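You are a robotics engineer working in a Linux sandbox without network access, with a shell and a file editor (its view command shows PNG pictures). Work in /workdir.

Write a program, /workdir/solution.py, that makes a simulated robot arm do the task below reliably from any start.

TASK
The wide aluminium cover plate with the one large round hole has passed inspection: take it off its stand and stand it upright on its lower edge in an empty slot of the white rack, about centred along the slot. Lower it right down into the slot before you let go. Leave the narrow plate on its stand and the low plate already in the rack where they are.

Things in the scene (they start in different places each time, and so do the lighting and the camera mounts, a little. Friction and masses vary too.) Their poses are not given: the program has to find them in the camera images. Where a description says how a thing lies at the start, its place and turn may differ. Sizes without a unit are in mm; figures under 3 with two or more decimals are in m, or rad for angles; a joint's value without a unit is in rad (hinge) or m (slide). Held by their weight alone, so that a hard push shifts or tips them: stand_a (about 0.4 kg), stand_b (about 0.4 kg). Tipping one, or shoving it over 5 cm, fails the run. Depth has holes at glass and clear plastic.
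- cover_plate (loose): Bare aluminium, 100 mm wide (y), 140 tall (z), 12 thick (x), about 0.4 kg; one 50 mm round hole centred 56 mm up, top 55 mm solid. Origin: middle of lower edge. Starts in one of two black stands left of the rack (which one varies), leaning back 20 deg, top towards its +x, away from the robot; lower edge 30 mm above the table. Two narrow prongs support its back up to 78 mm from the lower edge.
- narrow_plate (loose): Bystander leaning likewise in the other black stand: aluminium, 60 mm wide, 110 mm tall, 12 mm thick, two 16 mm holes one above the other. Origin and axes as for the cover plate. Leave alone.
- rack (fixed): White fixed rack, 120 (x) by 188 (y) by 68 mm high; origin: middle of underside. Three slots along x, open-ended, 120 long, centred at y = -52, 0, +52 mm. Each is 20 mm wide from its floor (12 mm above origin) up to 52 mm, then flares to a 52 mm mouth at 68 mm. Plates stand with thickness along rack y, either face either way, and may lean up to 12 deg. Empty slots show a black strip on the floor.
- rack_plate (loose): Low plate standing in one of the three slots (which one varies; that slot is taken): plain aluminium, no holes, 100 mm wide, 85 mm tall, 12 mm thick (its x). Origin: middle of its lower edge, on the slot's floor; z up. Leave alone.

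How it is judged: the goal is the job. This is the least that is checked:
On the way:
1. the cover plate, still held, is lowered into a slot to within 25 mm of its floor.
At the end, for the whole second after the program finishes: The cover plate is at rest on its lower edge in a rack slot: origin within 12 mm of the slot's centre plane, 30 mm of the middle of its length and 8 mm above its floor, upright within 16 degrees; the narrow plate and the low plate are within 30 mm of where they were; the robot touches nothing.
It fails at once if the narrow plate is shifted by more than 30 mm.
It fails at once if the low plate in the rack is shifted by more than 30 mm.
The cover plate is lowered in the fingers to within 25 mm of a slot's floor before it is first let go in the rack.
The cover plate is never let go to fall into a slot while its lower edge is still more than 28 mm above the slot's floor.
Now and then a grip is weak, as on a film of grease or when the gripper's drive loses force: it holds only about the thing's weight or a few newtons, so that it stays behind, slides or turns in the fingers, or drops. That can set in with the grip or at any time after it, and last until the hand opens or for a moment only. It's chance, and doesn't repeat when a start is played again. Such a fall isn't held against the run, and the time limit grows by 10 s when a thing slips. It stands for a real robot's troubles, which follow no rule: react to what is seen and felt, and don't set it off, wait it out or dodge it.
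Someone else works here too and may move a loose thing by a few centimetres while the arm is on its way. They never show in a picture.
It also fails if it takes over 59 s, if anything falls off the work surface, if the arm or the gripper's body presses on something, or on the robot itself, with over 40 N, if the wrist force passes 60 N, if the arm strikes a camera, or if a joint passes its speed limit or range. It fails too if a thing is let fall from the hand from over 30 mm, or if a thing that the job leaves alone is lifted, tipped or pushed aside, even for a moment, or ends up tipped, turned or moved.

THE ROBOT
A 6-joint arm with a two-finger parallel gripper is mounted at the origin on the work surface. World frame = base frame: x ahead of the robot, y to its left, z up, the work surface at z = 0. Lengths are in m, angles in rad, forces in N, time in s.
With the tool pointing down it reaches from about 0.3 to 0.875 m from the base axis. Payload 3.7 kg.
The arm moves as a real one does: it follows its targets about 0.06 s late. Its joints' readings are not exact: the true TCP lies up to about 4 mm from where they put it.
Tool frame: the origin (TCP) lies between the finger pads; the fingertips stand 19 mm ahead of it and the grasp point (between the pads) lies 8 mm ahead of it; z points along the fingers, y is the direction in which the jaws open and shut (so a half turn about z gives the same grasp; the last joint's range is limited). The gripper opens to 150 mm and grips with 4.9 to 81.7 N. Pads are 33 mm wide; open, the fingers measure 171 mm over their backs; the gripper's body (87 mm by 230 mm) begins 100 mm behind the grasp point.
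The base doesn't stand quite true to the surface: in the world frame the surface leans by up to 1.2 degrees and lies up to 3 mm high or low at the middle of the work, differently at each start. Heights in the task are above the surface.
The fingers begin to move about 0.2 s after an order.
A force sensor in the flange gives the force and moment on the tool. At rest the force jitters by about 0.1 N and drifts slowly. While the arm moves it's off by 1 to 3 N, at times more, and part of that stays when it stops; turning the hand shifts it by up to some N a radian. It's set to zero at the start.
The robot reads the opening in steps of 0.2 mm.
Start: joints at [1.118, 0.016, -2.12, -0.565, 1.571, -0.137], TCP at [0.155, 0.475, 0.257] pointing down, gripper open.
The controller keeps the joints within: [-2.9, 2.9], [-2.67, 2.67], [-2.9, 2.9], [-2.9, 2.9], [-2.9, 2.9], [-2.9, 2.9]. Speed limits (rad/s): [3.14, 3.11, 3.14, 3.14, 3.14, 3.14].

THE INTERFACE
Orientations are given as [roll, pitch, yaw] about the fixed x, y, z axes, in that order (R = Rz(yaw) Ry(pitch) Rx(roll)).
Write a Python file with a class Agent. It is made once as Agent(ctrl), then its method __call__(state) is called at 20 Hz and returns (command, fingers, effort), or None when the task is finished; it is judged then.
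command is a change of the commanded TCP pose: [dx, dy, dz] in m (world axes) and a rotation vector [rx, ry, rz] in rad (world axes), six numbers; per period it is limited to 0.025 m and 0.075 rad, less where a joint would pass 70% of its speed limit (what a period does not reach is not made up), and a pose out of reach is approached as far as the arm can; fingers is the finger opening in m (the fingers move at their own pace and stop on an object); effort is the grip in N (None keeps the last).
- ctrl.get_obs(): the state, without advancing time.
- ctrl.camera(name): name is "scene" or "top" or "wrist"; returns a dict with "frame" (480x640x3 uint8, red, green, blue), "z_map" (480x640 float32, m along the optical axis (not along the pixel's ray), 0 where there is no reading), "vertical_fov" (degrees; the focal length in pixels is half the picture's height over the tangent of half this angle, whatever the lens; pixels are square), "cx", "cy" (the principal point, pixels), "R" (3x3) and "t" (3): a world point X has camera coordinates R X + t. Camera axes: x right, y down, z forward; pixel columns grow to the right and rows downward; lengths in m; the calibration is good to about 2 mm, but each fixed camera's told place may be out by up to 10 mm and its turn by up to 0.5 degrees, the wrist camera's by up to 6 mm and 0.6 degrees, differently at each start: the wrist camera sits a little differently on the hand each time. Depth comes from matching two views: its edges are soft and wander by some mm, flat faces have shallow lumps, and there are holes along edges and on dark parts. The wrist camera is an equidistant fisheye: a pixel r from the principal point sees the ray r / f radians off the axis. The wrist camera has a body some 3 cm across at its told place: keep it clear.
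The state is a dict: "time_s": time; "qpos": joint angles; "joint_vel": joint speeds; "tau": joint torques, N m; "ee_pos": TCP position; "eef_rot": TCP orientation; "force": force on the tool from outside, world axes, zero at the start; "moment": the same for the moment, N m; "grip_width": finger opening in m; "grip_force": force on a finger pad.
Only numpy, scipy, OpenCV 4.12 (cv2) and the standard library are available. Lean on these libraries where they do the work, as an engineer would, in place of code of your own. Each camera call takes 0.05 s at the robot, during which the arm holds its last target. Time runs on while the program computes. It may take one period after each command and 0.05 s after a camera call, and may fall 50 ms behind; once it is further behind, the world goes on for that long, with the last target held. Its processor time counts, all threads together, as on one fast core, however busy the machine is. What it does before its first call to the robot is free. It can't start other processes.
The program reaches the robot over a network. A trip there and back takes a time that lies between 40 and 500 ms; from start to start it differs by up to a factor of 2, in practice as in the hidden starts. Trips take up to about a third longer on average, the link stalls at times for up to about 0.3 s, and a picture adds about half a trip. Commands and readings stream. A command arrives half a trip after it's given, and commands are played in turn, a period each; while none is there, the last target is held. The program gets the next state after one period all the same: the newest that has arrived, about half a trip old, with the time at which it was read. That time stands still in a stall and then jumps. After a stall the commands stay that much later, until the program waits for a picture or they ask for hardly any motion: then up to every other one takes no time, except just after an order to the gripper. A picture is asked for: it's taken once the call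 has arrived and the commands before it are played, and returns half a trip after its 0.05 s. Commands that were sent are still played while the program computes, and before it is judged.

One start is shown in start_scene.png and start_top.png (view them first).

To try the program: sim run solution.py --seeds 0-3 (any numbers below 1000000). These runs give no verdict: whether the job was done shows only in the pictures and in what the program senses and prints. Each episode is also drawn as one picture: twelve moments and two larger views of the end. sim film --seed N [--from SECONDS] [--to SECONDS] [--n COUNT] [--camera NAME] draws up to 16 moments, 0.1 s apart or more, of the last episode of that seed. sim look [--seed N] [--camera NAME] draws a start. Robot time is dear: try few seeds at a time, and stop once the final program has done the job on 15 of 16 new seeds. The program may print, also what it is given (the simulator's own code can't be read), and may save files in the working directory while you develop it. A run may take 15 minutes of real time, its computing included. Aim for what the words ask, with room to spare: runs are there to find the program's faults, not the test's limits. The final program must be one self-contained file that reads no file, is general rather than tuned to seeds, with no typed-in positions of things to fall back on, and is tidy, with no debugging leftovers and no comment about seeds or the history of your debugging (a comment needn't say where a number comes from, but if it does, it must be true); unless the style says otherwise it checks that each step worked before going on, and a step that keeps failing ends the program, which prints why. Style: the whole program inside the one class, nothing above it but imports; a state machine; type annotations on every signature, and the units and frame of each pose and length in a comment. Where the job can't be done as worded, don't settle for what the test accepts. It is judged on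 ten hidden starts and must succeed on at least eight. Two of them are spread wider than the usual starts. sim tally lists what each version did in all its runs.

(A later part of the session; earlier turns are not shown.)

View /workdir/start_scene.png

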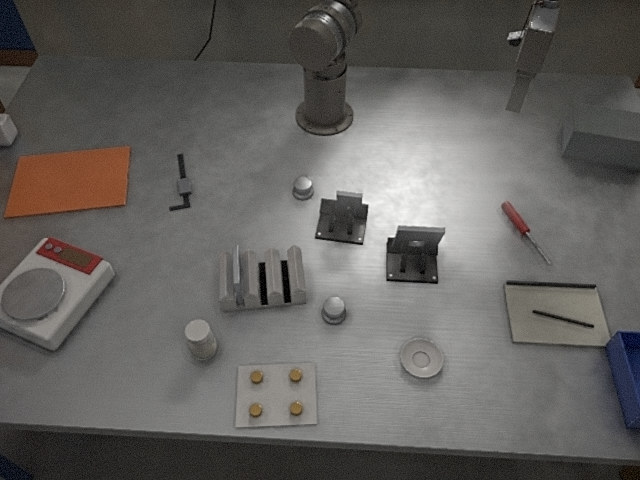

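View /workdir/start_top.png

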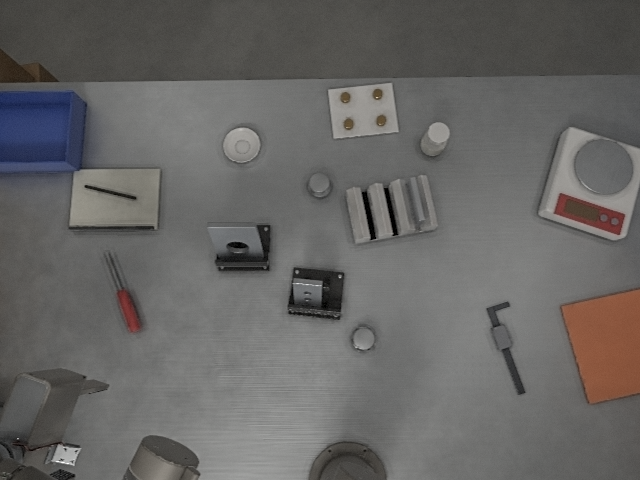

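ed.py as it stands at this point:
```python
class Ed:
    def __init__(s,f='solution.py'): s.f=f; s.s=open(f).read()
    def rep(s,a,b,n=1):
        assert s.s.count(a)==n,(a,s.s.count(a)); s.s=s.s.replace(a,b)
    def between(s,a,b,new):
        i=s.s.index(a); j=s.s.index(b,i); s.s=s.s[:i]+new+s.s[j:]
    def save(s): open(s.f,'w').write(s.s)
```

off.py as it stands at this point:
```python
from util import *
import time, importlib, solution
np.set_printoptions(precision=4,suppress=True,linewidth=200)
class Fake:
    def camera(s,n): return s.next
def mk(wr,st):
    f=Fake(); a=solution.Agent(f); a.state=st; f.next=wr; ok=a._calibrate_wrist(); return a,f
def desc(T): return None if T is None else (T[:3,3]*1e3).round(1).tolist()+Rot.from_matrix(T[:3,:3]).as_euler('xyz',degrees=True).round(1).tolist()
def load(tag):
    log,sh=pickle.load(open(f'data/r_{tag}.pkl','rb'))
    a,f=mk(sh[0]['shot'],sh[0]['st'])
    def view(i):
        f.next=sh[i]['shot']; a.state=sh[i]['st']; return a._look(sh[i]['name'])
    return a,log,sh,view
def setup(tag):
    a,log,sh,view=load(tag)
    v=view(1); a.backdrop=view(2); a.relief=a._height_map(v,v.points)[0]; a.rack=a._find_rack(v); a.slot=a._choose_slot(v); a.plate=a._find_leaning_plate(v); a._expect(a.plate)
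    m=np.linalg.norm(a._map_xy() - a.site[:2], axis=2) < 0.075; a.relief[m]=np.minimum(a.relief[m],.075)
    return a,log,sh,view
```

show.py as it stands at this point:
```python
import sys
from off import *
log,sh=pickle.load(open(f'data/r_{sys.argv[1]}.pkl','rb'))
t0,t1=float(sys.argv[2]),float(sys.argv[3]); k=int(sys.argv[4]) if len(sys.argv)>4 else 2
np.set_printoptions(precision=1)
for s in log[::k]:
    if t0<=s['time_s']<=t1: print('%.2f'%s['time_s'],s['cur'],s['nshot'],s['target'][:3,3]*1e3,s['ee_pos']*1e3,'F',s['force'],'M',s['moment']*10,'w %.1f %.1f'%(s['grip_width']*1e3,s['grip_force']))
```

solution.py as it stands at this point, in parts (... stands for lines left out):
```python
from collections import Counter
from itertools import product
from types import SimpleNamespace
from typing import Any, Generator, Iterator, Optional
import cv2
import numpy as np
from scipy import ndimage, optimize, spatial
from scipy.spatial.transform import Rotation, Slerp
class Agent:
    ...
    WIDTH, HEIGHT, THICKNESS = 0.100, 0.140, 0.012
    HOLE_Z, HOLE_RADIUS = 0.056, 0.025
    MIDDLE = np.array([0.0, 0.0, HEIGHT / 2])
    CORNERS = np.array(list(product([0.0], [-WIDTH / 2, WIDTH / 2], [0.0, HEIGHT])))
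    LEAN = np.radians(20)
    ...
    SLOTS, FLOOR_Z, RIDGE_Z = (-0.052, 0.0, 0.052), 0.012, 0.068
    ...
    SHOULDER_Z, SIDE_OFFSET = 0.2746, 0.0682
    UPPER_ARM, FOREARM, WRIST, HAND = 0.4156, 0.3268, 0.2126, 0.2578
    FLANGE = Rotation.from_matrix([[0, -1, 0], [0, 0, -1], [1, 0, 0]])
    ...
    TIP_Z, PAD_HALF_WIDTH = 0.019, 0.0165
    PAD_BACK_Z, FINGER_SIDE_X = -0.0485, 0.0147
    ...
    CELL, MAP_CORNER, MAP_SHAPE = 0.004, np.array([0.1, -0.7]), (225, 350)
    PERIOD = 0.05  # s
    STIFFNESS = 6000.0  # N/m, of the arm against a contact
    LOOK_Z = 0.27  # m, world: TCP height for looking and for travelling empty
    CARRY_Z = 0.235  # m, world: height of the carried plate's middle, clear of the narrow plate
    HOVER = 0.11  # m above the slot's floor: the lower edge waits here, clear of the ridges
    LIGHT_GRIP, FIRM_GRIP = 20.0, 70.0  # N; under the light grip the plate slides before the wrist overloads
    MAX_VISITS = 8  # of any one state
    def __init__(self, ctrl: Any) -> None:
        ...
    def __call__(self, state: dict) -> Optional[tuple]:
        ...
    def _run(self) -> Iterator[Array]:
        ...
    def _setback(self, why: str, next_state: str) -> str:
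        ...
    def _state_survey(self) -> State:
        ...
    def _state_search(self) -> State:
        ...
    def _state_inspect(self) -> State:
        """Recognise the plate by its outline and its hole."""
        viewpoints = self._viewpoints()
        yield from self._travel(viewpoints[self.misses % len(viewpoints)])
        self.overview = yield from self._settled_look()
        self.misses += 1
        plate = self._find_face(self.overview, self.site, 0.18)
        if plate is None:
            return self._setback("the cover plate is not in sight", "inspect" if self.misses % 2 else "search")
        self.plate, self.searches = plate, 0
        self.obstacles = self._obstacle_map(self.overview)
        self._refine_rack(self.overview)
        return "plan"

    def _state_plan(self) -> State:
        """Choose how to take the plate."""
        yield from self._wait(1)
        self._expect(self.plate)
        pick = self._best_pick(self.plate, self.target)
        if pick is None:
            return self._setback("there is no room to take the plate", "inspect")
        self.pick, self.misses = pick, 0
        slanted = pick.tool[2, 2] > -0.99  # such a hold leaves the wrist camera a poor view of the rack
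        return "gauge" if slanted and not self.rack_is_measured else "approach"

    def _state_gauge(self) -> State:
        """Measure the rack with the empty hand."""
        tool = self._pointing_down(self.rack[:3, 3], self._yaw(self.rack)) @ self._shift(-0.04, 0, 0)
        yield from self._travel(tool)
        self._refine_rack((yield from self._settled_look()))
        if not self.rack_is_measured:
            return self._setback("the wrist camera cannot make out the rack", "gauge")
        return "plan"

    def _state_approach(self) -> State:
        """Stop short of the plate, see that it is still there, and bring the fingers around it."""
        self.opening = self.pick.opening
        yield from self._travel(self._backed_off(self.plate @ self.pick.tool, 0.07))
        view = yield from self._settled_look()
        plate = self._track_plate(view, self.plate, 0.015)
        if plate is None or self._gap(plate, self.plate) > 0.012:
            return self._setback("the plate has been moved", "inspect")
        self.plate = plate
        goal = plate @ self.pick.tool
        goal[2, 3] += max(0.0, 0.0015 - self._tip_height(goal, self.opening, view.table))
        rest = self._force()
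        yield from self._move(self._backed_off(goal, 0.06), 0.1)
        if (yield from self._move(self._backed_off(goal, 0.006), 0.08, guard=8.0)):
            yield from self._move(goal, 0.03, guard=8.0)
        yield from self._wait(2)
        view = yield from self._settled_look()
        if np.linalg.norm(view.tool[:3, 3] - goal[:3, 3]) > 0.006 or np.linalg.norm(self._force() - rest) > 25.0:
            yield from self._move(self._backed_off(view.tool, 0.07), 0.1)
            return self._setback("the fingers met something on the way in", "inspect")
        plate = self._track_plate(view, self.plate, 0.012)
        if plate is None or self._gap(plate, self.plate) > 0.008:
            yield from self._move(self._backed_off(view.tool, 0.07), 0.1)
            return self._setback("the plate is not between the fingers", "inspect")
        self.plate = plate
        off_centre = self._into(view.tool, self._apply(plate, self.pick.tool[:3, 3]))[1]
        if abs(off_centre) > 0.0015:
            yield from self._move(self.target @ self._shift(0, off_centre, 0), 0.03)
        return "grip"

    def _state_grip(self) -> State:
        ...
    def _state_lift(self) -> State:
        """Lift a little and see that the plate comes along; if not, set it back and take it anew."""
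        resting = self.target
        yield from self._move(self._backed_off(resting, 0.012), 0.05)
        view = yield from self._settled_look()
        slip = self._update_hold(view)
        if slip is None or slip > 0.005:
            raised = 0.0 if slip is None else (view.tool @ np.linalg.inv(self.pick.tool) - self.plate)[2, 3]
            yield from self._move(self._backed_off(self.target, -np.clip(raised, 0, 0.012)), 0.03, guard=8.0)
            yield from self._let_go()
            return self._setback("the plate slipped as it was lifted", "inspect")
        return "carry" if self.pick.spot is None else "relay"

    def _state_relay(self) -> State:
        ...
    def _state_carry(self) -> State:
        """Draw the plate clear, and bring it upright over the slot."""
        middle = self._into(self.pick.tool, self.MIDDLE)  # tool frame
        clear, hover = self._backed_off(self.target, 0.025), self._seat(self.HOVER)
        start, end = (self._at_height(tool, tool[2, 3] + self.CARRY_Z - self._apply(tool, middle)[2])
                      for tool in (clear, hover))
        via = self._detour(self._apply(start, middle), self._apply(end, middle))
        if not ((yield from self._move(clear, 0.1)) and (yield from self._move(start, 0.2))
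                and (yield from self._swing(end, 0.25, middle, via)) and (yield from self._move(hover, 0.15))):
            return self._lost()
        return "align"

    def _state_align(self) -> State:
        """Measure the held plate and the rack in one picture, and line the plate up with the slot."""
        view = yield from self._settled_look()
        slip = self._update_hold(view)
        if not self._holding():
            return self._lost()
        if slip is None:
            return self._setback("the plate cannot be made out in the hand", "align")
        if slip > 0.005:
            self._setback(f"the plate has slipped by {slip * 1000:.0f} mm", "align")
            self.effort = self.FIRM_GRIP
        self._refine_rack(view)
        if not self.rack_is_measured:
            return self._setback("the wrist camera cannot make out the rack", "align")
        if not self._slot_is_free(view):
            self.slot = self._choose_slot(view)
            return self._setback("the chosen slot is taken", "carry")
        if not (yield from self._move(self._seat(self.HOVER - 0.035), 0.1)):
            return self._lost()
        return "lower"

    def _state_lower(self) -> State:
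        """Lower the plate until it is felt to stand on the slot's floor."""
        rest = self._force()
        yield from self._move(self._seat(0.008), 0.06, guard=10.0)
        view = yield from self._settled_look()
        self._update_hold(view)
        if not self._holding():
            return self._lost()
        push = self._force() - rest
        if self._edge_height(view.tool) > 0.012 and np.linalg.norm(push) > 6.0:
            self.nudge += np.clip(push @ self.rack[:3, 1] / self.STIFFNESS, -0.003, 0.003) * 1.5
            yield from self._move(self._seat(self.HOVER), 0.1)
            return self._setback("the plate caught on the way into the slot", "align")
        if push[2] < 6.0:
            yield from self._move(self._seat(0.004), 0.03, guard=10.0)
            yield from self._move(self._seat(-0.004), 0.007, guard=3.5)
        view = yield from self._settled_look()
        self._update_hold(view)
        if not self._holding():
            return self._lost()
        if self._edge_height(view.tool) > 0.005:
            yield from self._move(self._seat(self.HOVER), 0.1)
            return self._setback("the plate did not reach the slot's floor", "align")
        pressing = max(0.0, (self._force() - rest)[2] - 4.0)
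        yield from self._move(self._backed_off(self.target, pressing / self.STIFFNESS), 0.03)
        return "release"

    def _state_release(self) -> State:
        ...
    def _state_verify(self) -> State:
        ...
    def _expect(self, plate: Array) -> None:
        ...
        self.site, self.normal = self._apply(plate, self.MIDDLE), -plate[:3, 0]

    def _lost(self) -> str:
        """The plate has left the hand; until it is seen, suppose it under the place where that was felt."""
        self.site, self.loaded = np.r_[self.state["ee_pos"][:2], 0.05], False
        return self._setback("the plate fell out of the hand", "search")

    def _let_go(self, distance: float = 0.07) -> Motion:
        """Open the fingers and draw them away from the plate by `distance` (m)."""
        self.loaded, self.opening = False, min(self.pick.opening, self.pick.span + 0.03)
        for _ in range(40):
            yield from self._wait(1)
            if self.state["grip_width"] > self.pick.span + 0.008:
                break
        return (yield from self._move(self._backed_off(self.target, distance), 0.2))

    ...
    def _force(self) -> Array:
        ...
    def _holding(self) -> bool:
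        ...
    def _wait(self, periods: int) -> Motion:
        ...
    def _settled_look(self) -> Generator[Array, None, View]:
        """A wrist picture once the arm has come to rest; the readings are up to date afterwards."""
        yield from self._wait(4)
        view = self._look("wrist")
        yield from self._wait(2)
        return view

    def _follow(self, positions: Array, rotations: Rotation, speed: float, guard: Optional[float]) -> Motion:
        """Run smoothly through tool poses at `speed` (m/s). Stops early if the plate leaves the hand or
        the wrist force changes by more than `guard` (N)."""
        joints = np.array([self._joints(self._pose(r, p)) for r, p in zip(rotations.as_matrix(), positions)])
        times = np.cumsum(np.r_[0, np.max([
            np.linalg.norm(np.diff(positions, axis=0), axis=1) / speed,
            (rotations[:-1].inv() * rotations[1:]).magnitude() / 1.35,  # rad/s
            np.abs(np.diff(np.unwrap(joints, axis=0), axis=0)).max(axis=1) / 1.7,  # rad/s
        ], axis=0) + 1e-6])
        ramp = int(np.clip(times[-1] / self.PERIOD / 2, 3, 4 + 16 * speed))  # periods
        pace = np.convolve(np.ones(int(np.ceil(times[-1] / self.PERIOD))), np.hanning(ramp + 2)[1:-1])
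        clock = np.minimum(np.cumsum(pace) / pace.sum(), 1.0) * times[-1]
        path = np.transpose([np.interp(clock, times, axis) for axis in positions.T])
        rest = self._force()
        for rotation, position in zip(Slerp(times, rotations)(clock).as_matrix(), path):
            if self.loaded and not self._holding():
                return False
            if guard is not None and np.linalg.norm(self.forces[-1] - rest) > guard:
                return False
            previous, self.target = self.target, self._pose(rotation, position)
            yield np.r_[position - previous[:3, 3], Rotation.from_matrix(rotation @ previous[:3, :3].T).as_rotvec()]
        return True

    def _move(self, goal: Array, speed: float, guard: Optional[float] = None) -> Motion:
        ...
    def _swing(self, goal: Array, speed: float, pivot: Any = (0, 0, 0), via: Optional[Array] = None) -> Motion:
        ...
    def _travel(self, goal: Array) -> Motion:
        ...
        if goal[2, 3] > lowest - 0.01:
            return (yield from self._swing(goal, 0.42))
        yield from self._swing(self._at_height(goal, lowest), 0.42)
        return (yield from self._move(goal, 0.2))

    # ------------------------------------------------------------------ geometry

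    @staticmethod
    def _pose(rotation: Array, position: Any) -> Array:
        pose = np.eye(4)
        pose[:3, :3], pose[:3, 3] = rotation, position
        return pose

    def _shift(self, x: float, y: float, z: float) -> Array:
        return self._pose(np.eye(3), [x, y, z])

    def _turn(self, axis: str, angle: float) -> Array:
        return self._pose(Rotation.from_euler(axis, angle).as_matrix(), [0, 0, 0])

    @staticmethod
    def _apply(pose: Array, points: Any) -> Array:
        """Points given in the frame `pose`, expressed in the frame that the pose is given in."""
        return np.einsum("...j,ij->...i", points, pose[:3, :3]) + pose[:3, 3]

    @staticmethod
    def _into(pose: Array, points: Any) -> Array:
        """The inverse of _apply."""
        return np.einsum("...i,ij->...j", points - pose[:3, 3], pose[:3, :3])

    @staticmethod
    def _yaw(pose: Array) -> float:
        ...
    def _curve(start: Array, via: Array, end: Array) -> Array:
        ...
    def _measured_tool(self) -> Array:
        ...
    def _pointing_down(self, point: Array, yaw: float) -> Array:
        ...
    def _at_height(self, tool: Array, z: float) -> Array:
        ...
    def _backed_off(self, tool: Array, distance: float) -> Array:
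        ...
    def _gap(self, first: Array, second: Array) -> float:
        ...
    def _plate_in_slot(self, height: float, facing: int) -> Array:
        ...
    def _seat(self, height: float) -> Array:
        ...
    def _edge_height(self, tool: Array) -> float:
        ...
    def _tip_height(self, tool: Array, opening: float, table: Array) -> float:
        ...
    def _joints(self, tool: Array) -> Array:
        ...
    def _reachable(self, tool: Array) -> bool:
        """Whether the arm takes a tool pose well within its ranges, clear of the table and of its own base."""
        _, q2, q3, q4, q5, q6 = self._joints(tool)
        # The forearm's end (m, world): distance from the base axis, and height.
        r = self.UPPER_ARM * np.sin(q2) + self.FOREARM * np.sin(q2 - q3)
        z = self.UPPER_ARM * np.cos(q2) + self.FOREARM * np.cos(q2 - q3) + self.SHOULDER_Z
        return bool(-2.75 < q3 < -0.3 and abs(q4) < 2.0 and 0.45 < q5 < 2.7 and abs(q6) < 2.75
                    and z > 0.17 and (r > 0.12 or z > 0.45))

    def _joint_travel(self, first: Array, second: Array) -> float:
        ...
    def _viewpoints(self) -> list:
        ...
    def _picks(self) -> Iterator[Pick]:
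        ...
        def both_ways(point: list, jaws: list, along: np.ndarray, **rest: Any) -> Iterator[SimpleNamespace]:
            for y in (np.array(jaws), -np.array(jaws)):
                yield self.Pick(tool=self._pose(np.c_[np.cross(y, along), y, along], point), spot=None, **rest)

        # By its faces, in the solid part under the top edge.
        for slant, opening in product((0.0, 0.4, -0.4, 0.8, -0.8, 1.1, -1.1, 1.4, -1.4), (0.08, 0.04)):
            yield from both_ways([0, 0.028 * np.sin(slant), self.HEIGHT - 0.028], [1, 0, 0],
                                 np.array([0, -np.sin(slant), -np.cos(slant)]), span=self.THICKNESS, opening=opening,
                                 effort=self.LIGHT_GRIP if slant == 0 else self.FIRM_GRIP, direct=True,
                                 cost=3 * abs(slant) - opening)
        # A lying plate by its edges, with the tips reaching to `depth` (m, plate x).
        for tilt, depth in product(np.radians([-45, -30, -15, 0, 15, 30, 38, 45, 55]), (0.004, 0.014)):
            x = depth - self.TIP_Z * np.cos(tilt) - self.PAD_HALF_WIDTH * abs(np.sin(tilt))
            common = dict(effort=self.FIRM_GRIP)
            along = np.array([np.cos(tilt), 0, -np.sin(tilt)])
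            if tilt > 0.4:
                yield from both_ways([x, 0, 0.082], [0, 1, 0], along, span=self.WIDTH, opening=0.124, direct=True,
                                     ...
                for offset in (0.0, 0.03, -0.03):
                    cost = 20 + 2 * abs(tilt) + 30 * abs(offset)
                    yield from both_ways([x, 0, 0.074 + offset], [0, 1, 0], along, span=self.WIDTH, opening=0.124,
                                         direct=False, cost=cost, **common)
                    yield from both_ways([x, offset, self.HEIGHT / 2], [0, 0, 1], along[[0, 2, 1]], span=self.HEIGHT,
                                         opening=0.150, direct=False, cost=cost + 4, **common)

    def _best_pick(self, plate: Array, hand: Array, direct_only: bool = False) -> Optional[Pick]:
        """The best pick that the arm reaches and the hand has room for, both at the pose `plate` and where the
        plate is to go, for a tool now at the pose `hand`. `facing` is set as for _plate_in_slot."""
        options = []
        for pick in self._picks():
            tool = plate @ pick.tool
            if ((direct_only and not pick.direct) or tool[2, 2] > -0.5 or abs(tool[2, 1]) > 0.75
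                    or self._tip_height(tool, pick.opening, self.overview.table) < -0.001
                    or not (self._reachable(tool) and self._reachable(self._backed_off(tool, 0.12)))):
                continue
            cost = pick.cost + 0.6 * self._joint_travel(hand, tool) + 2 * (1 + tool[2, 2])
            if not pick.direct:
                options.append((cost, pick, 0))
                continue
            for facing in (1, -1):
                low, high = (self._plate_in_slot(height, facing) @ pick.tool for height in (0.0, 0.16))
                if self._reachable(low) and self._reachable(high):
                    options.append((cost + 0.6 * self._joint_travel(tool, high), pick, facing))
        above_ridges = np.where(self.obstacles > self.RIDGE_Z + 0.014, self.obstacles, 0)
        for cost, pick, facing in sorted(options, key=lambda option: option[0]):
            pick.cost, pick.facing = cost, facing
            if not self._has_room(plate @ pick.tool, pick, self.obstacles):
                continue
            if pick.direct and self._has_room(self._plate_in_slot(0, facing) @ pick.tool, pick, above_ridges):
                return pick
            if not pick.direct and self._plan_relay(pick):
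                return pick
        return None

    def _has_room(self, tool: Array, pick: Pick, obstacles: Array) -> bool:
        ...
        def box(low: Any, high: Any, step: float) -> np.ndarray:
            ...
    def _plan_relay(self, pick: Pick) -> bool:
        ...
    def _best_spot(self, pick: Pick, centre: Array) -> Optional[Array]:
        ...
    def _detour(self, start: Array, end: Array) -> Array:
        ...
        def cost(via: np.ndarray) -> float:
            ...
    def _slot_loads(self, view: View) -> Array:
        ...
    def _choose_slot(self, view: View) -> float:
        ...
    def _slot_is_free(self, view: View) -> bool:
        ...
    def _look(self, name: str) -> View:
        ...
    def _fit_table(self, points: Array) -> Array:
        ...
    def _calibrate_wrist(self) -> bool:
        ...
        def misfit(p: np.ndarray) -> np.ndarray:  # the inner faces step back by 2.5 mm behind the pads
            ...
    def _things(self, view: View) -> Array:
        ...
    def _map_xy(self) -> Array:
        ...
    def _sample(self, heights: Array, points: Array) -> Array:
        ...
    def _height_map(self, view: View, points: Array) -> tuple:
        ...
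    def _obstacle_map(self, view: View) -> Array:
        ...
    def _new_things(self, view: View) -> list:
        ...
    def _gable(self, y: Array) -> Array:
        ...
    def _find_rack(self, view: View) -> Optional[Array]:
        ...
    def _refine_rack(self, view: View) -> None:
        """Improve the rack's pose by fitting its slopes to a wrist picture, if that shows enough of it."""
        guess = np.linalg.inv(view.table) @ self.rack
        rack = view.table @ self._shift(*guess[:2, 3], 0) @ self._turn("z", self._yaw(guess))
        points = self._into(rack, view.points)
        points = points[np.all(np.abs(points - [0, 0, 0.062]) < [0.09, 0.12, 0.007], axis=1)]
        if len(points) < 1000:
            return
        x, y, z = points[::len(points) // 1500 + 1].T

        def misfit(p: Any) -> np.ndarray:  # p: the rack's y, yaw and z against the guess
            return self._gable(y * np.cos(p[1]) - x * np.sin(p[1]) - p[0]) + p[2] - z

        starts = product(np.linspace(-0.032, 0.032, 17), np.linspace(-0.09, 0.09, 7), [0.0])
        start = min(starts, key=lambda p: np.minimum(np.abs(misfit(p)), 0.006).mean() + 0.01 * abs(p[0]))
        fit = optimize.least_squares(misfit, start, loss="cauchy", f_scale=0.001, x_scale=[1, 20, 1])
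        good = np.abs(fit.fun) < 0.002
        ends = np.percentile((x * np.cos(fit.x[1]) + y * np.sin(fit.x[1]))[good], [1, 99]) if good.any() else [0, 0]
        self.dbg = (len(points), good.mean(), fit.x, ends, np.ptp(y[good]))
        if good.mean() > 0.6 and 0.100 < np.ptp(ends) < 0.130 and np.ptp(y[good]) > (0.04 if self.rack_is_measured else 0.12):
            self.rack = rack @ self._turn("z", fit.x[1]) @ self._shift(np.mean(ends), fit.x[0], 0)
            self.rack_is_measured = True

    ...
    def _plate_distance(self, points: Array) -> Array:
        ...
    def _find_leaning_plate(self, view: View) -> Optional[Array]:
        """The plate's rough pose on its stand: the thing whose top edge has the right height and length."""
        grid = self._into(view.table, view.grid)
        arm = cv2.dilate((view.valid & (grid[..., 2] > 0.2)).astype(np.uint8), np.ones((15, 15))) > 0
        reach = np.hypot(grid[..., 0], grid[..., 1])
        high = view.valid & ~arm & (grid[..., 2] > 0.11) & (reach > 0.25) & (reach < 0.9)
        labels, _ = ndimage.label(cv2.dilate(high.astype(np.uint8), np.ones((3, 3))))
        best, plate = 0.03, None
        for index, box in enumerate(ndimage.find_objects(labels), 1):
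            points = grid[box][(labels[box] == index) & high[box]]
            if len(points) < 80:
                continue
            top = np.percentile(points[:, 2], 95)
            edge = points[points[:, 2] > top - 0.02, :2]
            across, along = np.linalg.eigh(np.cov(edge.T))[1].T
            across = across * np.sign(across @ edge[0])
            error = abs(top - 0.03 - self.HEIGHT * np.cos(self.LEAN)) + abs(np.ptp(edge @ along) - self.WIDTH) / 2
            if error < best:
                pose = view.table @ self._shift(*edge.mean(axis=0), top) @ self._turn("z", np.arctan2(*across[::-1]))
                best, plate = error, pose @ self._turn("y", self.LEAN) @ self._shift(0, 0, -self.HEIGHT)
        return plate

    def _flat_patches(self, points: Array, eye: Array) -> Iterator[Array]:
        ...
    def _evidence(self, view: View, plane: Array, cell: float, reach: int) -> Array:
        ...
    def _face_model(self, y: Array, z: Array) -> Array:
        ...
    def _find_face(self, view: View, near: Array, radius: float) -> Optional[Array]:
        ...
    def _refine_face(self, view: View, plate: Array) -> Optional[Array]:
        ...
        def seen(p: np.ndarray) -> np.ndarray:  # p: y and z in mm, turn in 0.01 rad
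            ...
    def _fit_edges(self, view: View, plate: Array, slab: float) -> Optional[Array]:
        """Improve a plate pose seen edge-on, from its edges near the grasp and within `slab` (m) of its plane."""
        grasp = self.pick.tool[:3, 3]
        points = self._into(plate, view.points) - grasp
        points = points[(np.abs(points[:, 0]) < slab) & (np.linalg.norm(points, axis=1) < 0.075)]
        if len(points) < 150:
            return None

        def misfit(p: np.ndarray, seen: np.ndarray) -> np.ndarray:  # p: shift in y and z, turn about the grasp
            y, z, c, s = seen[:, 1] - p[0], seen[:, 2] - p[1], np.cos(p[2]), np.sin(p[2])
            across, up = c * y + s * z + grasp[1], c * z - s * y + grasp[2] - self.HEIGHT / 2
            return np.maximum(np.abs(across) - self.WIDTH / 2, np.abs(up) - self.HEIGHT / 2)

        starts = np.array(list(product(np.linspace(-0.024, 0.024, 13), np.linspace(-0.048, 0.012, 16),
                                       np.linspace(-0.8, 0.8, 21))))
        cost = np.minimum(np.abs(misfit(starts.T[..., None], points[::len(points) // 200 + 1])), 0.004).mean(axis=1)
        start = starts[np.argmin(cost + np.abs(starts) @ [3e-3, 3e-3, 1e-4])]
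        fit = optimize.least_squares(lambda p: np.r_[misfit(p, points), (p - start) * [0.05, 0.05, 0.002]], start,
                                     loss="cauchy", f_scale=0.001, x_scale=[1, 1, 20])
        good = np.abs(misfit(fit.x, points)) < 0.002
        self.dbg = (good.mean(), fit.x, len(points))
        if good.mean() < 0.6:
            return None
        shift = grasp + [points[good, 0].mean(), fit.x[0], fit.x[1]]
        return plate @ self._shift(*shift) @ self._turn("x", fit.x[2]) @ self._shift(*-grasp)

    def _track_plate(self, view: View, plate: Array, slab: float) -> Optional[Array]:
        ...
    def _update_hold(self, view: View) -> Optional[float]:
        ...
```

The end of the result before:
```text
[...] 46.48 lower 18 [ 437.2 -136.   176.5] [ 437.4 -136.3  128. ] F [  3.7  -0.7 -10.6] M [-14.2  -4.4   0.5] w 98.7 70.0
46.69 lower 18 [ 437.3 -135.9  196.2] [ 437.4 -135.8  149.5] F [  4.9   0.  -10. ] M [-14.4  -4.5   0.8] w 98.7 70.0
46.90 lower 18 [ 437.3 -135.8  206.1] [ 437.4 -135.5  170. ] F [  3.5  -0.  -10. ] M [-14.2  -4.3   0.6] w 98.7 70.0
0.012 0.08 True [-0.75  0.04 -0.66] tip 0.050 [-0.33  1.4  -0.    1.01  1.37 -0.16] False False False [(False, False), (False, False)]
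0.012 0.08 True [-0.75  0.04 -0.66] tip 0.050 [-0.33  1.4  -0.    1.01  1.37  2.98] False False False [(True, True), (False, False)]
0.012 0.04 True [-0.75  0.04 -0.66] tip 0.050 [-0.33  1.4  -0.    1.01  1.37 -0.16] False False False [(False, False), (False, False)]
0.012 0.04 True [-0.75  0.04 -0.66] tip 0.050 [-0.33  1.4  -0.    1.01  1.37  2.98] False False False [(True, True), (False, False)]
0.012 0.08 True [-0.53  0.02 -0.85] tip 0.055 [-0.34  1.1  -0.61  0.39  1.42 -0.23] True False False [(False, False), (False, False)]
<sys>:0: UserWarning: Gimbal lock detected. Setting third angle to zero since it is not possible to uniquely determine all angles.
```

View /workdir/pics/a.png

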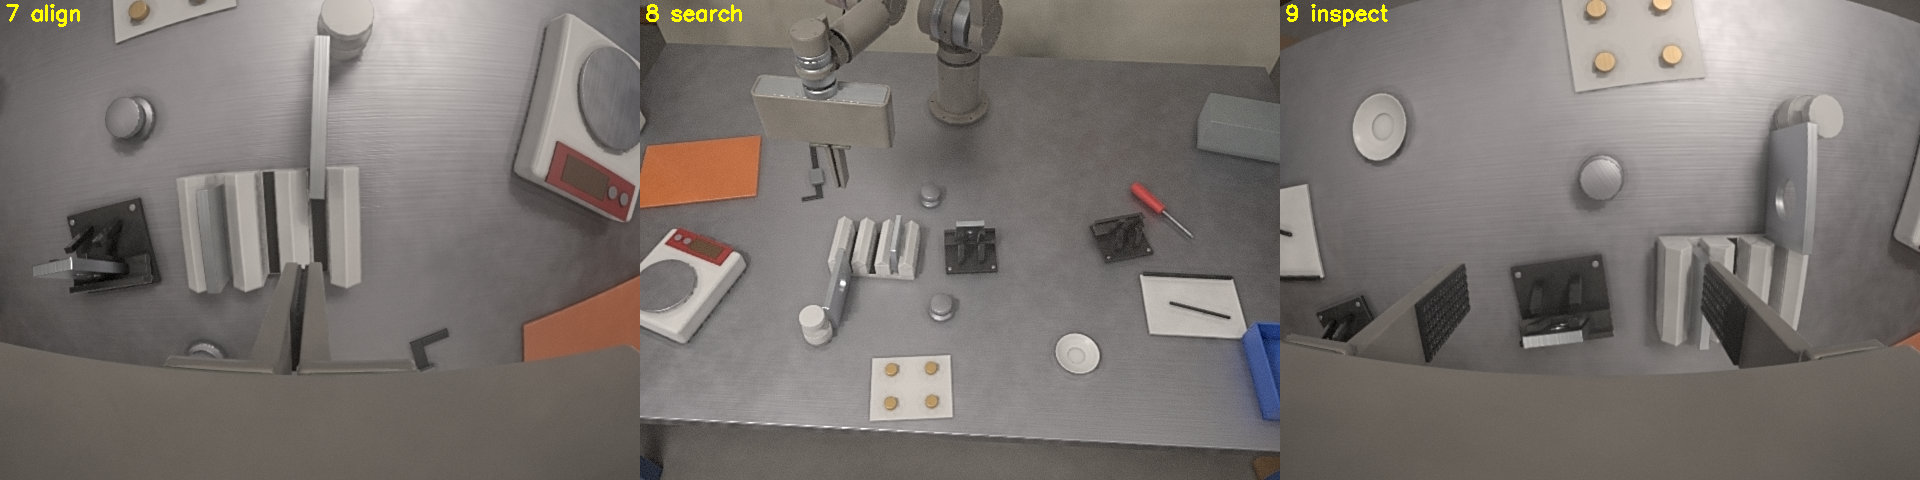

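```bash
cd /workdir; python3 - <<'E'
from ed import *
e=Ed(); rep=e.rep; between=e.between
rep('''        points = self._into(rack, view.points)
        points = points[np.all''','''        if not self.rack_is_measured:
            self.rack = rack
        points = self._into(rack, view.points)
        points = points[np.all''')
rep('''        slanted = pick.tool[2, 2] > -0.99  # such a hold leaves the wrist camera a poor view of the rack
        return "gauge" if slanted and not self.rack_is_measured else "approach"''','''        # A slanted hold leaves the wrist camera a poor view of the rack.
        return "gauge" if self._slanted(pick) and not self.rack_is_measured else "approach"''')
rep('''            if pick.direct and self._has_room(self._plate_in_slot(0, facing) @ pick.tool, pick, above_ridges):
                return pick
            if not pick.direct and self._plan_relay(pick):
                return pick
''','''            if not pick.direct:
                if self._plan_relay(pick):
                    return pick
            elif not self._slanted(pick) or self._has_room(self._plate_in_slot(0, facing) @ pick.tool, pick, above_ridges):
                return pick
''')
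rep('''    def _best_pick(''','''    @staticmethod
    def _slanted(pick: Pick) -> bool:
        """Whether the hand leans when it holds the plate upright; if not, it stays above all else in the rack."""
        return bool(pick.tool[2, 2] > -0.99)

    def _best_pick(''')
rep("both_ways([x, 0, 0.082]","both_ways([x, 0, 0.090]")
between("        resting = self.target\n","            raised =",'''        before = np.linalg.inv(self.pick.tool)  # the plate in the tool frame
        yield from self._move(self._backed_off(self.target, 0.012), 0.05)
        view = yield from self._settled_look()
        slip = self._update_hold(view)
        if slip is not None and self.pick.direct and self.pick.span == self.WIDTH:
            grasp = [0, 0, self.pick.tool[2, 3]]  # plate frame; swinging towards upright about it does no harm
            slip = np.linalg.norm(self._apply(before, grasp) - self._into(self.pick.tool, grasp))
        if slip is None or slip > 0.007:
''')
rep('''        if slip > 0.005:
            self._setback(f"the plate has slipped by {slip * 1000:.0f} mm", "align")
            self.effort = self.FIRM_GRIP
''','''        if slip > 0.004:
            self.effort = self.FIRM_GRIP
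''')
rep('''        if not (yield from self._move(self._seat(self.HOVER - 0.035), 0.1)):''','''        if slip > 0.012:
            yield from self._move(self._seat(self.HOVER), 0.1)
            return self._setback(f"the plate has shifted by {slip * 1000:.0f} mm in the hand", "align")
        if not (yield from self._move(self._seat(self.HOVER - 0.035), 0.1)):''')
rep("self._seat(0.008), 0.06","self._seat(0.007), 0.06")
rep('''            yield from self._move(self._seat(0.004), 0.03, guard=10.0)
''','''            self.effort = self.LIGHT_GRIP
''')
rep("self._edge_height(view.tool) > 0.005:","self._edge_height(view.tool) > 0.008:")
e.save()
E
cat solution.py devtail.py > dev.py; sim run dev.py --seeds 16-27 | grep -v drawn
```

```text
seed 16: ran (23.82 s, 0.28 s of it while the program computed)
  peaks (forces smoothed over 0.04 s; joint_speed as a share of its limit): {'wrist_N': 14.12, 'joint_speed': 0.5}
  printed:
    [0.0 survey #0] [0.0 inspect #3] [3.4 plan #4] [3.5 approach #4] [7.3 grip #6] [8.2 lift #6] [9.5 carry #7] [14.3 align #7] [15.6 lower #8] [20.1 release #10] [21.4 verify #10] The cover plate stands in the rack.
    tag 75685
seed 17: ran (21.93 s, 0.2 s of it while the program computed)
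  peaks (forces smoothed over 0.04 s; joint_speed as a share of its limit): {'wrist_N': 12.19, 'joint_speed': 0.53}
  printed:
    [0.0 survey #0] [0.0 inspect #3] [3.9 plan #4] [4.0 approach #4] [7.7 grip #6] [8.6 lift #6] [9.7 carry #7] [12.7 align #7] [13.9 lower #8] [18.5 release #10] [19.6 verify #10] The cover plate stands in the rack.
    tag 57444
seed 18: ran (24.51 s, 0.33 s of it while the program computed)
  peaks (forces smoothed over 0.04 s; joint_speed as a share of its limit): {'wrist_N': 9.91, 'joint_speed': 0.52}
  printed:
    [0.0 survey #0] [0.0 inspect #3] [4.0 plan #4] [4.3 approach #4] [8.2 grip #6] [9.2 lift #6] [10.4 carry #7] [14.4 align #7] [15.8 lower #8] [20.7 release #10] [22.0 verify #10] The cover plate stands in the rack.
    tag 46769
seed 19: ran (23.57 s, 0.2 s of it while the program computed)
  peaks (forces smoothed over 0.04 s; joint_speed as a share of its limit): {'wrist_N': 15.09, 'joint_speed': 0.51}
  printed:
    [0.0 survey #0] [0.0 inspect #3] [3.5 plan #4] [3.7 approach #4] [7.3 grip #6] [8.3 lift #6] [9.5 carry #7] [14.0 align #7] [15.2 lower #8] [19.9 release #10] [21.2 verify #10] The cover plate stands in the rack.
    tag 45027
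seed 20: ran (22.6 s, 0.18 s of it while the program computed)
  peaks (forces smoothed over 0.04 s; joint_speed as a share of its limit): {'wrist_N': 13.58, 'joint_speed': 0.52}
  printed:
    [0.0 survey #0] [0.0 inspect #3] [3.0 plan #4] [3.1 approach #4] [6.7 grip #6] [7.7 lift #6] [8.8 carry #7] [13.1 align #7] [14.4 lower #8] [19.0 release #10] [20.2 verify #10] The cover plate stands in the rack.
    tag 71295
seed 21: ran (24.06 s, 0.14 s of it while the program computed)
  peaks (forces smoothed over 0.04 s; joint_speed as a share of its limit): {'wrist_N': 19.32, 'joint_speed': 0.52}
  printed:
    [0.0 survey #0] [0.0 inspect #3] [4.4 plan #4] [4.5 approach #4] [8.4 grip #6] [9.5 lift #6] [10.7 carry #7] [14.0 align #7] [15.4 lower #8] [20.3 release #10] [21.5 verify #10] The cover plate stands in the rack.
    tag 04646
seed 22: ran (23.18 s, 0.22 s of it while the program computed)
  peaks (forces smoothed over 0.04 s; joint_speed as a share of its limit): {'wrist_N': 12.93, 'joint_speed': 0.51}
  printed:
    [0.0 survey #0] [0.0 inspect #3] [3.5 plan #4] [3.7 approach #4] [7.8 grip #6] [8.8 lift #6] [9.9 carry #7] [13.9 align #7] [15.2 lower #8] [19.7 release #10] [20.9 verify #10] The cover plate stands in the rack.
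    tag 61150
seed 23: ran (23.91 s, 0.23 s of it while the program computed)
  peaks (forces smoothed over 0.04 s; joint_speed as a share of its limit): {'wrist_N': 17.62, 'joint_speed': 0.57}
  printed:
    [0.0 survey #0] [0.0 inspect #3] [4.2 plan #4] [4.3 approach #4] [8.3 grip #6] [9.3 lift #6] [10.6 carry #7] [13.7 align #7] [15.1 lower #8] [20.1 release #10] [21.4 verify #10] The cover plate stands in the rack.
    tag 65002
seed 24: ran (24.86 s, 0.16 s of it while the program computed)
  peaks (forces smoothed over 0.04 s; joint_speed as a share of its limit): {'wrist_N': 14.72, 'joint_speed': 0.54}
  printed:
    [0.0 survey #0] [0.0 inspect #3] [4.3 plan #4] [4.4 approach #4] [8.4 grip #6] [9.5 lift #6] [10.8 carry #7] [14.5 align #7] [15.9 lower #8] [20.9 release #10] [22.2 verify #10] The cover plate stands in the rack.
    tag 64017
seed 25: ran (23.39 s, 0.22 s of it while the program computed)
  peaks (forces smoothed over 0.04 s; joint_speed as a share of its limit): {'wrist_N': 16.3, 'joint_speed': 0.53}
  printed:
    [0.0 survey #0] [0.0 inspect #3] [4.3 plan #4] [4.4 approach #4] [8.3 grip #6] [9.3 lift #6] [10.4 carry #7] [13.7 align #7] [15.0 lower #8] [19.7 release #10] [21.0 verify #10] The cover plate stands in the rack.
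    tag 74148
seed 26: ran (21.97 s, 0.21 s of it while the program computed)
  peaks (forces smoothed over 0.04 s; joint_speed as a share of its limit): {'wrist_N': 12.01, 'joint_speed': 0.54}
  printed:
    [0.0 survey #0] [0.0 inspect #3] [3.9 plan #4] [4.0 approach #4] [7.7 grip #6] [8.6 lift #6] [9.7 carry #7] [12.9 align #7] [14.2 lower #8] [18.4 release #10] [19.6 verify #10] The cover plate stands in the rack.
    tag 20478
seed 27: ran (26.01 s, 0.26 s of it while the program computed)
  peaks (forces smoothed over 0.04 s; joint_speed as a share of its limit): {'wrist_N': 25.67, 'joint_speed': 0.53}
  printed:
    [0.0 survey #0] [0.0 inspect #3] [4.5 plan #4] [4.8 approach #4] [9.0 grip #6] [10.2 lift #6] [11.5 carry #7] [15.2 align #7] [16.7 lower #8] [22.0 release #10] [23.3 verify #10] The cover plate stands in the rack.
    tag 73900
12 run
```

```bash
cd /workdir; cat > audit.py <<'E'
from off import *
import sys
np.set_printoptions(precision=1)
for tag in sys.argv[1:]:
    a,log,sh,view=setup(tag); p0=a.plate.copy(); r0=a.rack.copy(); site=a.site
    a._find_face(view(3),site,.18); fd=np.array(a.dbg)
    pl=sh[4]['plate']; rk=sh[-1]['rack']; a.rack=rk
    a.pick=solution.SimpleNamespace(**sh[4]['pick']); a._fit_edges(view(4),pl,.015); e1=a.dbg[0]
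    dp=(a._apply(pl,a.MIDDLE)-site)[:2]*1e3; dr=(rk-r0)[:2,3]*1e3
    F={}
    for s in log:
        F.setdefault(s['cur'],[]).append(s['force'])
    pk={k:round(float(np.linalg.norm(np.array(v)-v[0],axis=1).max())) for k,v in F.items() if k in('approach','grip','lift','lower','release')}
    hz=[round(s['pick']['tool'][2,3]*1e3) for s in sh[6:]]
    v=view(len(sh)-1); x,y,z=(a._into(rk,v.points)-[0,sh[-1]['slot'],.152]).T; m=(abs(x)<.09)&(abs(y)<.04)&(abs(z)<.007)
    a._refine_rack(view(7))
    print(tag,'plate',pl[:2,3]*1e3,'%.0f'%np.degrees(a._yaw(pl)),'moved',dp-dr,'face %.2f %.2f %.2f'%tuple(fd),'edge %.2f'%e1,'rack %.2f %.0f'%(a.dbg[1],np.ptp(a.dbg[3])*1e3),pk,hz,'end',np.percentile(x[m],[1,99]).mean().round(4)*1e3,np.array([np.median(y[m]),np.median(z[m])])*1e3,sh[-1]['slot'],a._slot_loads(v))
E
python3 audit.py 75685 57444 46769 45027 71295 04646 61150 65002 64017 74148 20478 73900; python3 show.py 73900 8.8 11 2;  python3 show.py 73900 18.5 22.6 3
```

```text
75685 plate [467.7 310. ] -17 moved [9.3 1.2] face 0.90 -0.94 0.02 edge 0.78 rack 0.83 113 {'approach': 6, 'grip': 1, 'lift': 6, 'lower': 17, 'release': 17} [112, 112, 112, 112, 112] end 1.6 [-1.7 -0. ] -0.052 [   4    3 2463]
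57444 plate [466.9 -56. ] -28 moved [ 9.6 -3.2] face 0.87 -0.92 0.02 edge 0.81 rack 0.84 112 {'approach': 5, 'grip': 1, 'lift': 17, 'lower': 18, 'release': 14} [112, 112, 112, 112, 112] end 2.5 [-1.  -0.9] 0.052 [2262    1    7]
46769 plate [587.1 336.3] -11 moved [ 9.2 -3.6] face 0.81 -0.82 0.03 edge 0.80 rack 0.81 113 {'approach': 5, 'grip': 1, 'lift': 7, 'lower': 12, 'release': 13} [112, 113, 113, 113, 113] end 2.1 [ 0.  -1.3] 0.052 [2218    0   30]
45027 plate [410.9 218.8] -15 moved [11.3  1.8] face 0.87 -0.91 0.03 edge 0.75 rack 0.81 113 {'approach': 6, 'grip': 1, 'lift': 5, 'lower': 18, 'release': 17} [112, 112, 115, 115, 115] end 1.9 [-1.  -1.2] -0.052 [  12    0 2362]
71295 plate [391.5 378.1] 2 moved [10.6 -6.6] face 0.91 -0.87 0.03 edge 0.78 rack 0.85 113 {'approach': 6, 'grip': 1, 'lift': 7, 'lower': 16, 'release': 17} [112, 112, 112, 112, 112] end 2.2 [-0.3 -0.3] 0.052 [   0 1571   17]
04646 plate [629.6 -23.6] -49 moved [ 7.8 -3.1] face 0.86 -0.82 0.03 edge 0.81 rack 0.83 113 {'approach': 5, 'grip': 7, 'lift': 7, 'lower': 22, 'release': 22} [112, 112, 112, 112, 112] end 1.8 [-2.2 -0.2] -0.052 [  17    3 2351]
61150 plate [610.1 310. ] 4 moved [4.5 2.9] face 0.86 -0.85 0.03 edge 0.77 rack 0.87 113 {'approach': 4, 'grip': 1, 'lift': 10, 'lower': 17, 'release': 15} [112, 112, 112, 112, 112] end 3.1 [-1.  -0.2] 0.052 [   0 1399   10]
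65002 plate [437.2 103.8] -17 moved [ 8.5 -0.8] face 0.87 -0.88 0.03 edge 0.84 rack 0.85 112 {'approach': 4, 'grip': 1, 'lift': 13, 'lower': 19, 'release': 20} [112, 112, 112, 112, 112] end 1.0 [-0.8 -0.2] 0.052 [   0 1570    7]
64017 plate [592.  252.8] -19 moved [12.5  6.3] face 0.87 -0.80 0.03 edge 0.81 rack 0.82 113 {'approach': 6, 'grip': 1, 'lift': 4, 'lower': 18, 'release': 17} [112, 112, 112, 112, 112] end 3.0 [-0.7 -0.4] 0.052 [2018    1   22]
74148 plate [574.8 -16.3] -23 moved [  7.4 -12.2] face 0.83 -0.90 0.03 edge 0.78 rack 0.83 111 {'approach': 4, 'grip': 1, 'lift': 4, 'lower': 18, 'release': 19} [112, 112, 112, 112, 112] end 2.7 [ 0.2 -0.9] -0.052 [  15    2 2384]
20478 plate [529.9  68.2] -6 moved [3.3 0.9] face 0.85 -0.86 0.03 edge 0.80 rack 0.86 114 {'approach': 6, 'grip': 1, 'lift': 7, 'lower': 16, 'release': 15} [111, 111, 111, 111, 111] end 1.8 [0.5 0.8] 0.052 [   0 1545   49]
73900 plate [578.6 268.6] -13 moved [11.5  0.2] face 0.83 -0.92 0.03 edge 0.79 rack 0.84 113 {'approach': 4, 'grip': 14, 'lift': 3, 'lower': 30, 'release': 27} [112, 112, 112, 111, 111] end 0.1 [-0.7 -0.5] 0.052 [   0 1420    9]
8.96 approach 6 [612.2 256.4 145.7] [612.1 256.5 145.6] F [-0.6 -0.  -0.7] M [-1.2 -3.2  0.1] w 80.1 0.0
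9.05 grip 6 [612.2 256.4 145.7] [612.2 256.6 145.7] F [-0.3  0.2 -0.9] M [-1.  -3.4  0.1] w 80.1 0.0
9.16 grip 6 [612.2 256.4 145.7] [612.2 256.6 145.7] F [-0.9  0.  -1.2] M [-1.1 -3.3  0. ] w 80.1 0.0
9.22 grip 6 [612.2 256.4 145.7] [612.3 256.6 145.7] F [-0.6  0.2 -0.8] M [-1.2 -3.3  0.2] w 80.1 0.0
9.33 grip 6 [612.2 256.4 145.7] [612.3 256.6 145.7] F [-0.7  0.  -0.8] M [-1.1 -3.4  0. ] w 80.1 0.0
9.45 grip 6 [612.2 256.4 145.7] [612.3 256.6 145.8] F [-0.7  0.3 -0.6] M [-1.2 -3.3 -0.1] w 80.1 0.0
9.54 grip 6 [612.2 256.4 145.7] [612.3 256.6 145.8] F [-0.7  0.2 -0.9] M [-1.1 -3.3  0. ] w 80.1 0.0
9.63 grip 6 [612.2 256.4 145.7] [612.3 256.6 145.8] F [-0.9 -0.  -0.7] M [-1.2 -3.3 -0. ] w 80.1 0.0
9.72 grip 6 [612.2 256.4 145.7] [612.3 256.6 145.8] F [-0.6  0.3 -0.6] M [-1.3 -3.3 -0. ] w 75.1 0.0
9.86 grip 6 [612.2 256.4 145.7] [612.3 256.6 145.8] F [-0.7 -0.  -0.9] M [-1.  -3.3  0. ] w 53.6 0.0
9.94 grip 6 [612.2 256.4 145.7] [612.3 256.6 145.8] F [-0.8 -0.  -0.4] M [-1.3 -3.3 -0.1] w 39.1 0.0
10.04 grip 6 [612.2 256.4 145.7] [612.3 256.6 145.8] F [-0.5 -0.1 -0.7] M [-1.2 -3.2  0.1] w 21.3 0.0
10.16 lift 6 [612.4 256.3 146.3] [612.4 256.8 146. ] F [-1.7 -0.1 -1.7] M [-2.4 -1.   0.3] w 11.9 19.9
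10.25 lift 6 [613.7 256.  150.3] [612.5 256.8 146.1] F [-1.4 -0.2 -1.5] M [-2.  -1.2  0.2] w 11.9 19.9
10.29 lift 6 [615.2 255.7 154.8] [612.4 256.8 146.1] F [-1.5 -0.2 -1.5] M [-2.1 -1.   0.2] w 11.9 19.9
10.45 lift 6 [616.  255.5 157.1] [612.5 256.8 146.1] F [-1.6  0.3 -1.7] M [-2.1 -1.   0.2] w 11.9 19.9
10.55 lift 6 [616.  255.5 157.1] [612.5 256.8 146.1] F [-1.5  0.1 -1.7] M [-2.2 -1.   0.2] w 11.9 19.9
10.64 lift 6 [616.  255.5 157.1] [612.5 256.8 146. ] F [-1.6 -0.1 -2. ] M [-2.2 -1.   0.1] w 11.9 19.9
19.02 lower 9 [ 407.9 -124.3  133.4] [ 407.8 -124.1  133.3] F [-3.7 -2.3 -2.8] M [-1.   1.5 -0.2] w 11.9 20.0
19.18 lower 9 [ 407.9 -124.3  132.6] [ 407.8 -124.1  133.5] F [-3.6 -2.4 -2.8] M [-1.1  1.5 -0.2] w 11.9 20.0
19.30 lower 9 [ 407.9 -124.3  131.5] [ 407.8 -124.1  133.6] F [-3.7 -2.2 -2.8] M [-1.   1.4 -0.1] w 11.9 20.0
19.49 lower 9 [ 408.  -124.3  130.5] [ 407.8 -124.1  133.6] F [-3.7 -2.2 -2.9] M [-1.2  1.4 -0.2] w 11.9 20.0
19.63 lower 9 [ 408.  -124.3  129.5] [ 408.1 -124.3  133.9] F [-4.2 -2.5 -2.8] M [-0.8  1.8 -0.2] w 11.9 20.0
19.78 lower 9 [ 408.1 -124.2  128.4] [ 408.7 -124.5  133.6] F [-3.7 -2.5 -2.8] M [-1.   1.3 -0.2] w 11.9 20.0
19.90 lower 9 [ 408.1 -124.2  127.4] [ 408.3 -124.4  132.4] F [-4.  -2.2 -3.1] M [-1.1  1.5 -0.1] w 11.9 20.0
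20.08 lower 9 [ 408.1 -124.2  126.4] [ 408.1 -124.2  130.6] F [-3.7 -2.3 -2.9] M [-0.9  1.4 -0.2] w 11.9 20.0
20.24 lower 9 [ 408.2 -124.2  125.3] [ 408.2 -124.1  129.5] F [-3.9 -2.  -2.8] M [-1.   1.5 -0.1] w 11.9 20.0
20.39 lower 9 [ 408.2 -124.2  124.3] [ 408.2 -124.   128.4] F [-4.1 -2.2 -3.2] M [-1.   1.6 -0.2] w 11.9 20.0
20.54 lower 9 [ 408.3 -124.2  123.3] [ 408.2 -124.   127.4] F [-3.8 -2.1 -3.1] M [-0.9  1.5 -0.3] w 11.9 20.0
20.69 lower 9 [ 408.3 -124.2  122.6] [ 408.5 -124.   126.5] F [-4.4 -1.5  2.2] M [ 0.9  5.9 -0.2] w 11.9 20.0
20.83 lower 9 [ 408.3 -124.2  122.6] [ 409.4 -124.5  126.5] F [-6.3 -1.9 10.3] M [ 2.6 10.1 -0.2] w 11.9 20.0
21.71 lower 10 [ 408.3 -124.2  123. ] [ 411.8 -125.6  126.4] F [-9.7 -0.9 25.5] M [ 5.3 15.3  0.2] w 11.9 20.0
21.86 lower 10 [ 408.3 -124.2  126.5] [ 411.8 -125.6  126.4] F [-9.6 -1.1 25.5] M [ 5.1 15.3  0. ] w 11.9 20.0
22.01 release 10 [ 408.3 -124.2  126.8] [ 411.8 -125.6  126.4] F [-9.9 -1.1 25.6] M [ 5.1 15.5  0.1] w 11.9 20.0
22.17 release 10 [ 408.3 -124.2  126.8] [ 411.8 -125.6  126.4] F [-9.8 -1.2 25.7] M [ 5.1 15.4  0.2] w 11.9 20.0
22.31 release 10 [ 408.3 -124.2  126.8] [ 410.8 -124.7  126.5] F [-2.4 -3.3  5.6] M [-3.4 -3.  -0.3] w 11.9 20.0
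22.46 release 10 [ 408.3 -124.2  126.8] [ 408.5 -123.6  126.7] F [-3.6 -2.6 -1.2] M [-1.3 -0.2 -0.3] w 11.9 20.0
```

```bash
cd /workdir; python3 - <<'E'
from ed import *
e=Ed(); rep=e.rep; between=e.between
between("        start, end = (self._at_height","        via = self._detour",'''        start = clear
        if not self._slanted(self.pick):  # righting it about its lower edge takes it away from the prongs
            plate = clear @ np.linalg.inv(self.pick.tool)
            start = self._shift(*plate[:3, 3]) @ self._turn("z", self._yaw(plate)) @ self.pick.tool
        start, end = (self._shift(0, 0, self.CARRY_Z - self._apply(tool, middle)[2]) @ tool for tool in (start, hover))
''')
rep("self._seat(0.007), 0.06","self._seat(0.006), 0.06")
rep("self._seat(-0.004), 0.007","self._seat(-0.0025), 0.006")
rep("self._backed_off(self.plate @ self.pick.tool, 0.07))","self._backed_off(self.plate @ self.pick.tool, self.STANDOFF))")
rep("self._backed_off(goal, 0.06), 0.1)","self._backed_off(goal, self.STANDOFF - 0.015), 0.1)")
rep("self._backed_off(view.tool, 0.07)","self._backed_off(view.tool, self.STANDOFF)",2)
rep("distance: float = 0.07)","distance: float = STANDOFF)")
rep("self._reachable(self._backed_off(tool, 0.12))","self._reachable(self._backed_off(tool, 0.12 if self._slanted(pick) else self.STANDOFF))")
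rep("    HOVER =","    STANDOFF = 0.08  # m: the hand stops this far from a grasp for a last look\n    HOVER =")
rep("-2.75 < q3 < -0.3","-2.82 < q3 < -0.22")
rep("(r > 0.12 or","(r > 0.10 or")
rep("across * np.sign(across @ edge[0])","across * np.sign(across[0])")
rep("        if good.mean() < 0.6:\n            return None\n        shift","        if good.mean() < 0.6 or points[good, 0].std() > 0.0046:  # a wider spread: turned out of the plane\n            return None\n        shift")
rep("self.dbg = (good.mean(), fit.x, len(points))","self.dbg = (good.mean(), fit.x, len(points), points[good, 0].std())")
rep('''    def _follow(self''','''    def _free_look(self) -> Generator[Array, None, View]:
        """A settled look with nothing touched: if the arm fell short of its target, that is the target now."""
        view = yield from self._settled_look()
        if np.linalg.norm(view.tool[:3, 3] - self.target[:3, 3]) > 0.006:
            self.target = view.tool
        return view

    def _follow(self''')
rep("self.overview = yield from self._settled_look()","self.overview = yield from self._free_look()")
rep('''self.STANDOFF))
        view = yield from self._settled_look()''','''self.STANDOFF))
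        view = yield from self._free_look()''')
rep('''line the plate up with the slot."""
        view = yield from self._settled_look()''','''line the plate up with the slot."""
        view = yield from self._free_look()''')
e.save()
E
cat > t12.py <<'E'
from off import *
out=[]
for tag in '75685 57444 46769 45027 71295 04646 61150 65002 64017 74148 20478 73900'.split():
    a,log,sh,view=setup(tag); a.pick=solution.SimpleNamespace(**sh[4]['pick'])
    a._fit_edges(view(4),sh[4]['plate'],.015); s1=a.dbg[3]; a._fit_edges(view(5),sh[5]['plate'],.012); out.append((round(s1*1e3,1),round(a.dbg[3]*1e3,1)))
print(np.array(out).T)
a.overview=view(3); a.overview.table=np.eye(4); a.obstacles=a.obstacles*0; a._plan_relay=lambda p:True
def code(p): return '   -' if p is None else (' F%02d' if p.span<.02 else ' E%02d' if p.direct else ' r%02d')%round(np.degrees(np.arccos(-p.tool[2,2])))
for az in (-15,20,50):
  print('az',az)
  for r in (0.28,0.32,0.36,0.6,0.68,0.72,0.76,0.8,0.84):
    o=''
    for yaw in range(-70,51,20):
        a.plate=a._turn('z',np.radians(az))@a._shift(r,0,0.03)@a._turn('z',np.radians(yaw-az))@a._turn('y',a.LEAN); a._expect(a.plate)
        a.target=a._pose(Rot.from_euler('xyz',log[0]['eef_rot']).as_matrix(),log[0]['ee_pos'])
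        o+=code(a._best_pick(a.plate,a._viewpoints()[0]))
    print(r,o)
a.plate=sh[4]['plate']; a.slot=0
for r in (0.3,0.33,0.36,0.8,0.85,0.88):
    o=''
    for az in (-50,-25,0):
      for yaw in (-45,0,45):
        a.rack=a._turn('z',np.radians(az))@a._shift(r,0,0.0)@a._turn('z',np.radians(yaw-az)); o+=code(a._best_pick(a.plate,view(3).tool))
    print('rack',r,o)
E
python3 t12.py
```

```text
[[2.6 2.5 2.5 2.5 2.6 2.8 2.5 2.8 2.6 2.5 2.6 2.3]
 [2.9 3.  2.8 3.  2.8 2.9 2.9 2.9 3.  3.  2.9 2.7]]
az -15
0.28  F00 F00 F00 F00 F00 F00 F00
0.32  F00 F00 F00 F00 F00 F00 F00
0.36  F00 F00 F00 F00 F00 F00 F00
0.6  F00 F00 F00 F00 F00 F00 F00
0.68  F00 F00 F00 F00 F00 F00 F00
0.72  F00 F00 F00 F00 F00 F00 F00
0.76  F00 F00 F46 E45 F23 F00 F00
0.8  F00 F23 E45 E45 F46 F23 F00
0.84  F23 F46 E45 E45 F46 F23 F00
az 20
0.28  F23 F00 F00 F00 F00 F00 F00
0.32  F00 F00 F00 F00 F00 F00 F00
0.36  F00 F00 F00 F00 F00 F00 F00
0.6  F00 F00 F00 F00 F00 F00 F00
0.68  F00 F00 F00 F00 F00 F00 F00
0.72  F00 F00 F00 F00 F00 F00 F00
0.76  F00 F00 F00 F00 E45 F46 F00
0.8  F00 F00 F23 F23 E45 E45 F23
0.84  F00 F00 F23 F46 E45 E45 F46
az 50
0.28  F23 F23 F00 F00 F00 F00 F00
0.32  F23 F00 F00 F00 F00 F00 F00
0.36  F23 F00 F00 F00 F00 F00 F00
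0.6  F00 F00 F00 F00 F00 F00 F00
0.68  F00 F00 F00 F00 F00 F00 F00
0.72  F00 F00 F00 F00 F00 F00 F00
0.76  F00 F00 F00 F00 F00 F23 E45
0.8  F00 F00 F00 F00 F23 F46 E45
0.84  F00 F00 F00 F23 F23 E45 E45
rack 0.3  F23 F23 F23 F23 F23 F23 F23 F23 F23
rack 0.33  F00 F00 F00 F00 F00 F00 F00 F00 F00
rack 0.36  F00 F00 F00 F00 F00 F00 F00 F00 F00
rack 0.8  F00 F00 F00 F00 F00 F00 F00 F00 F00
rack 0.85  F00 F00 F00 F00 F00 F00 F00 F00 F00
rack 0.88  F00 F00 F00 F00 F00 F00 F00 F00 F00
```

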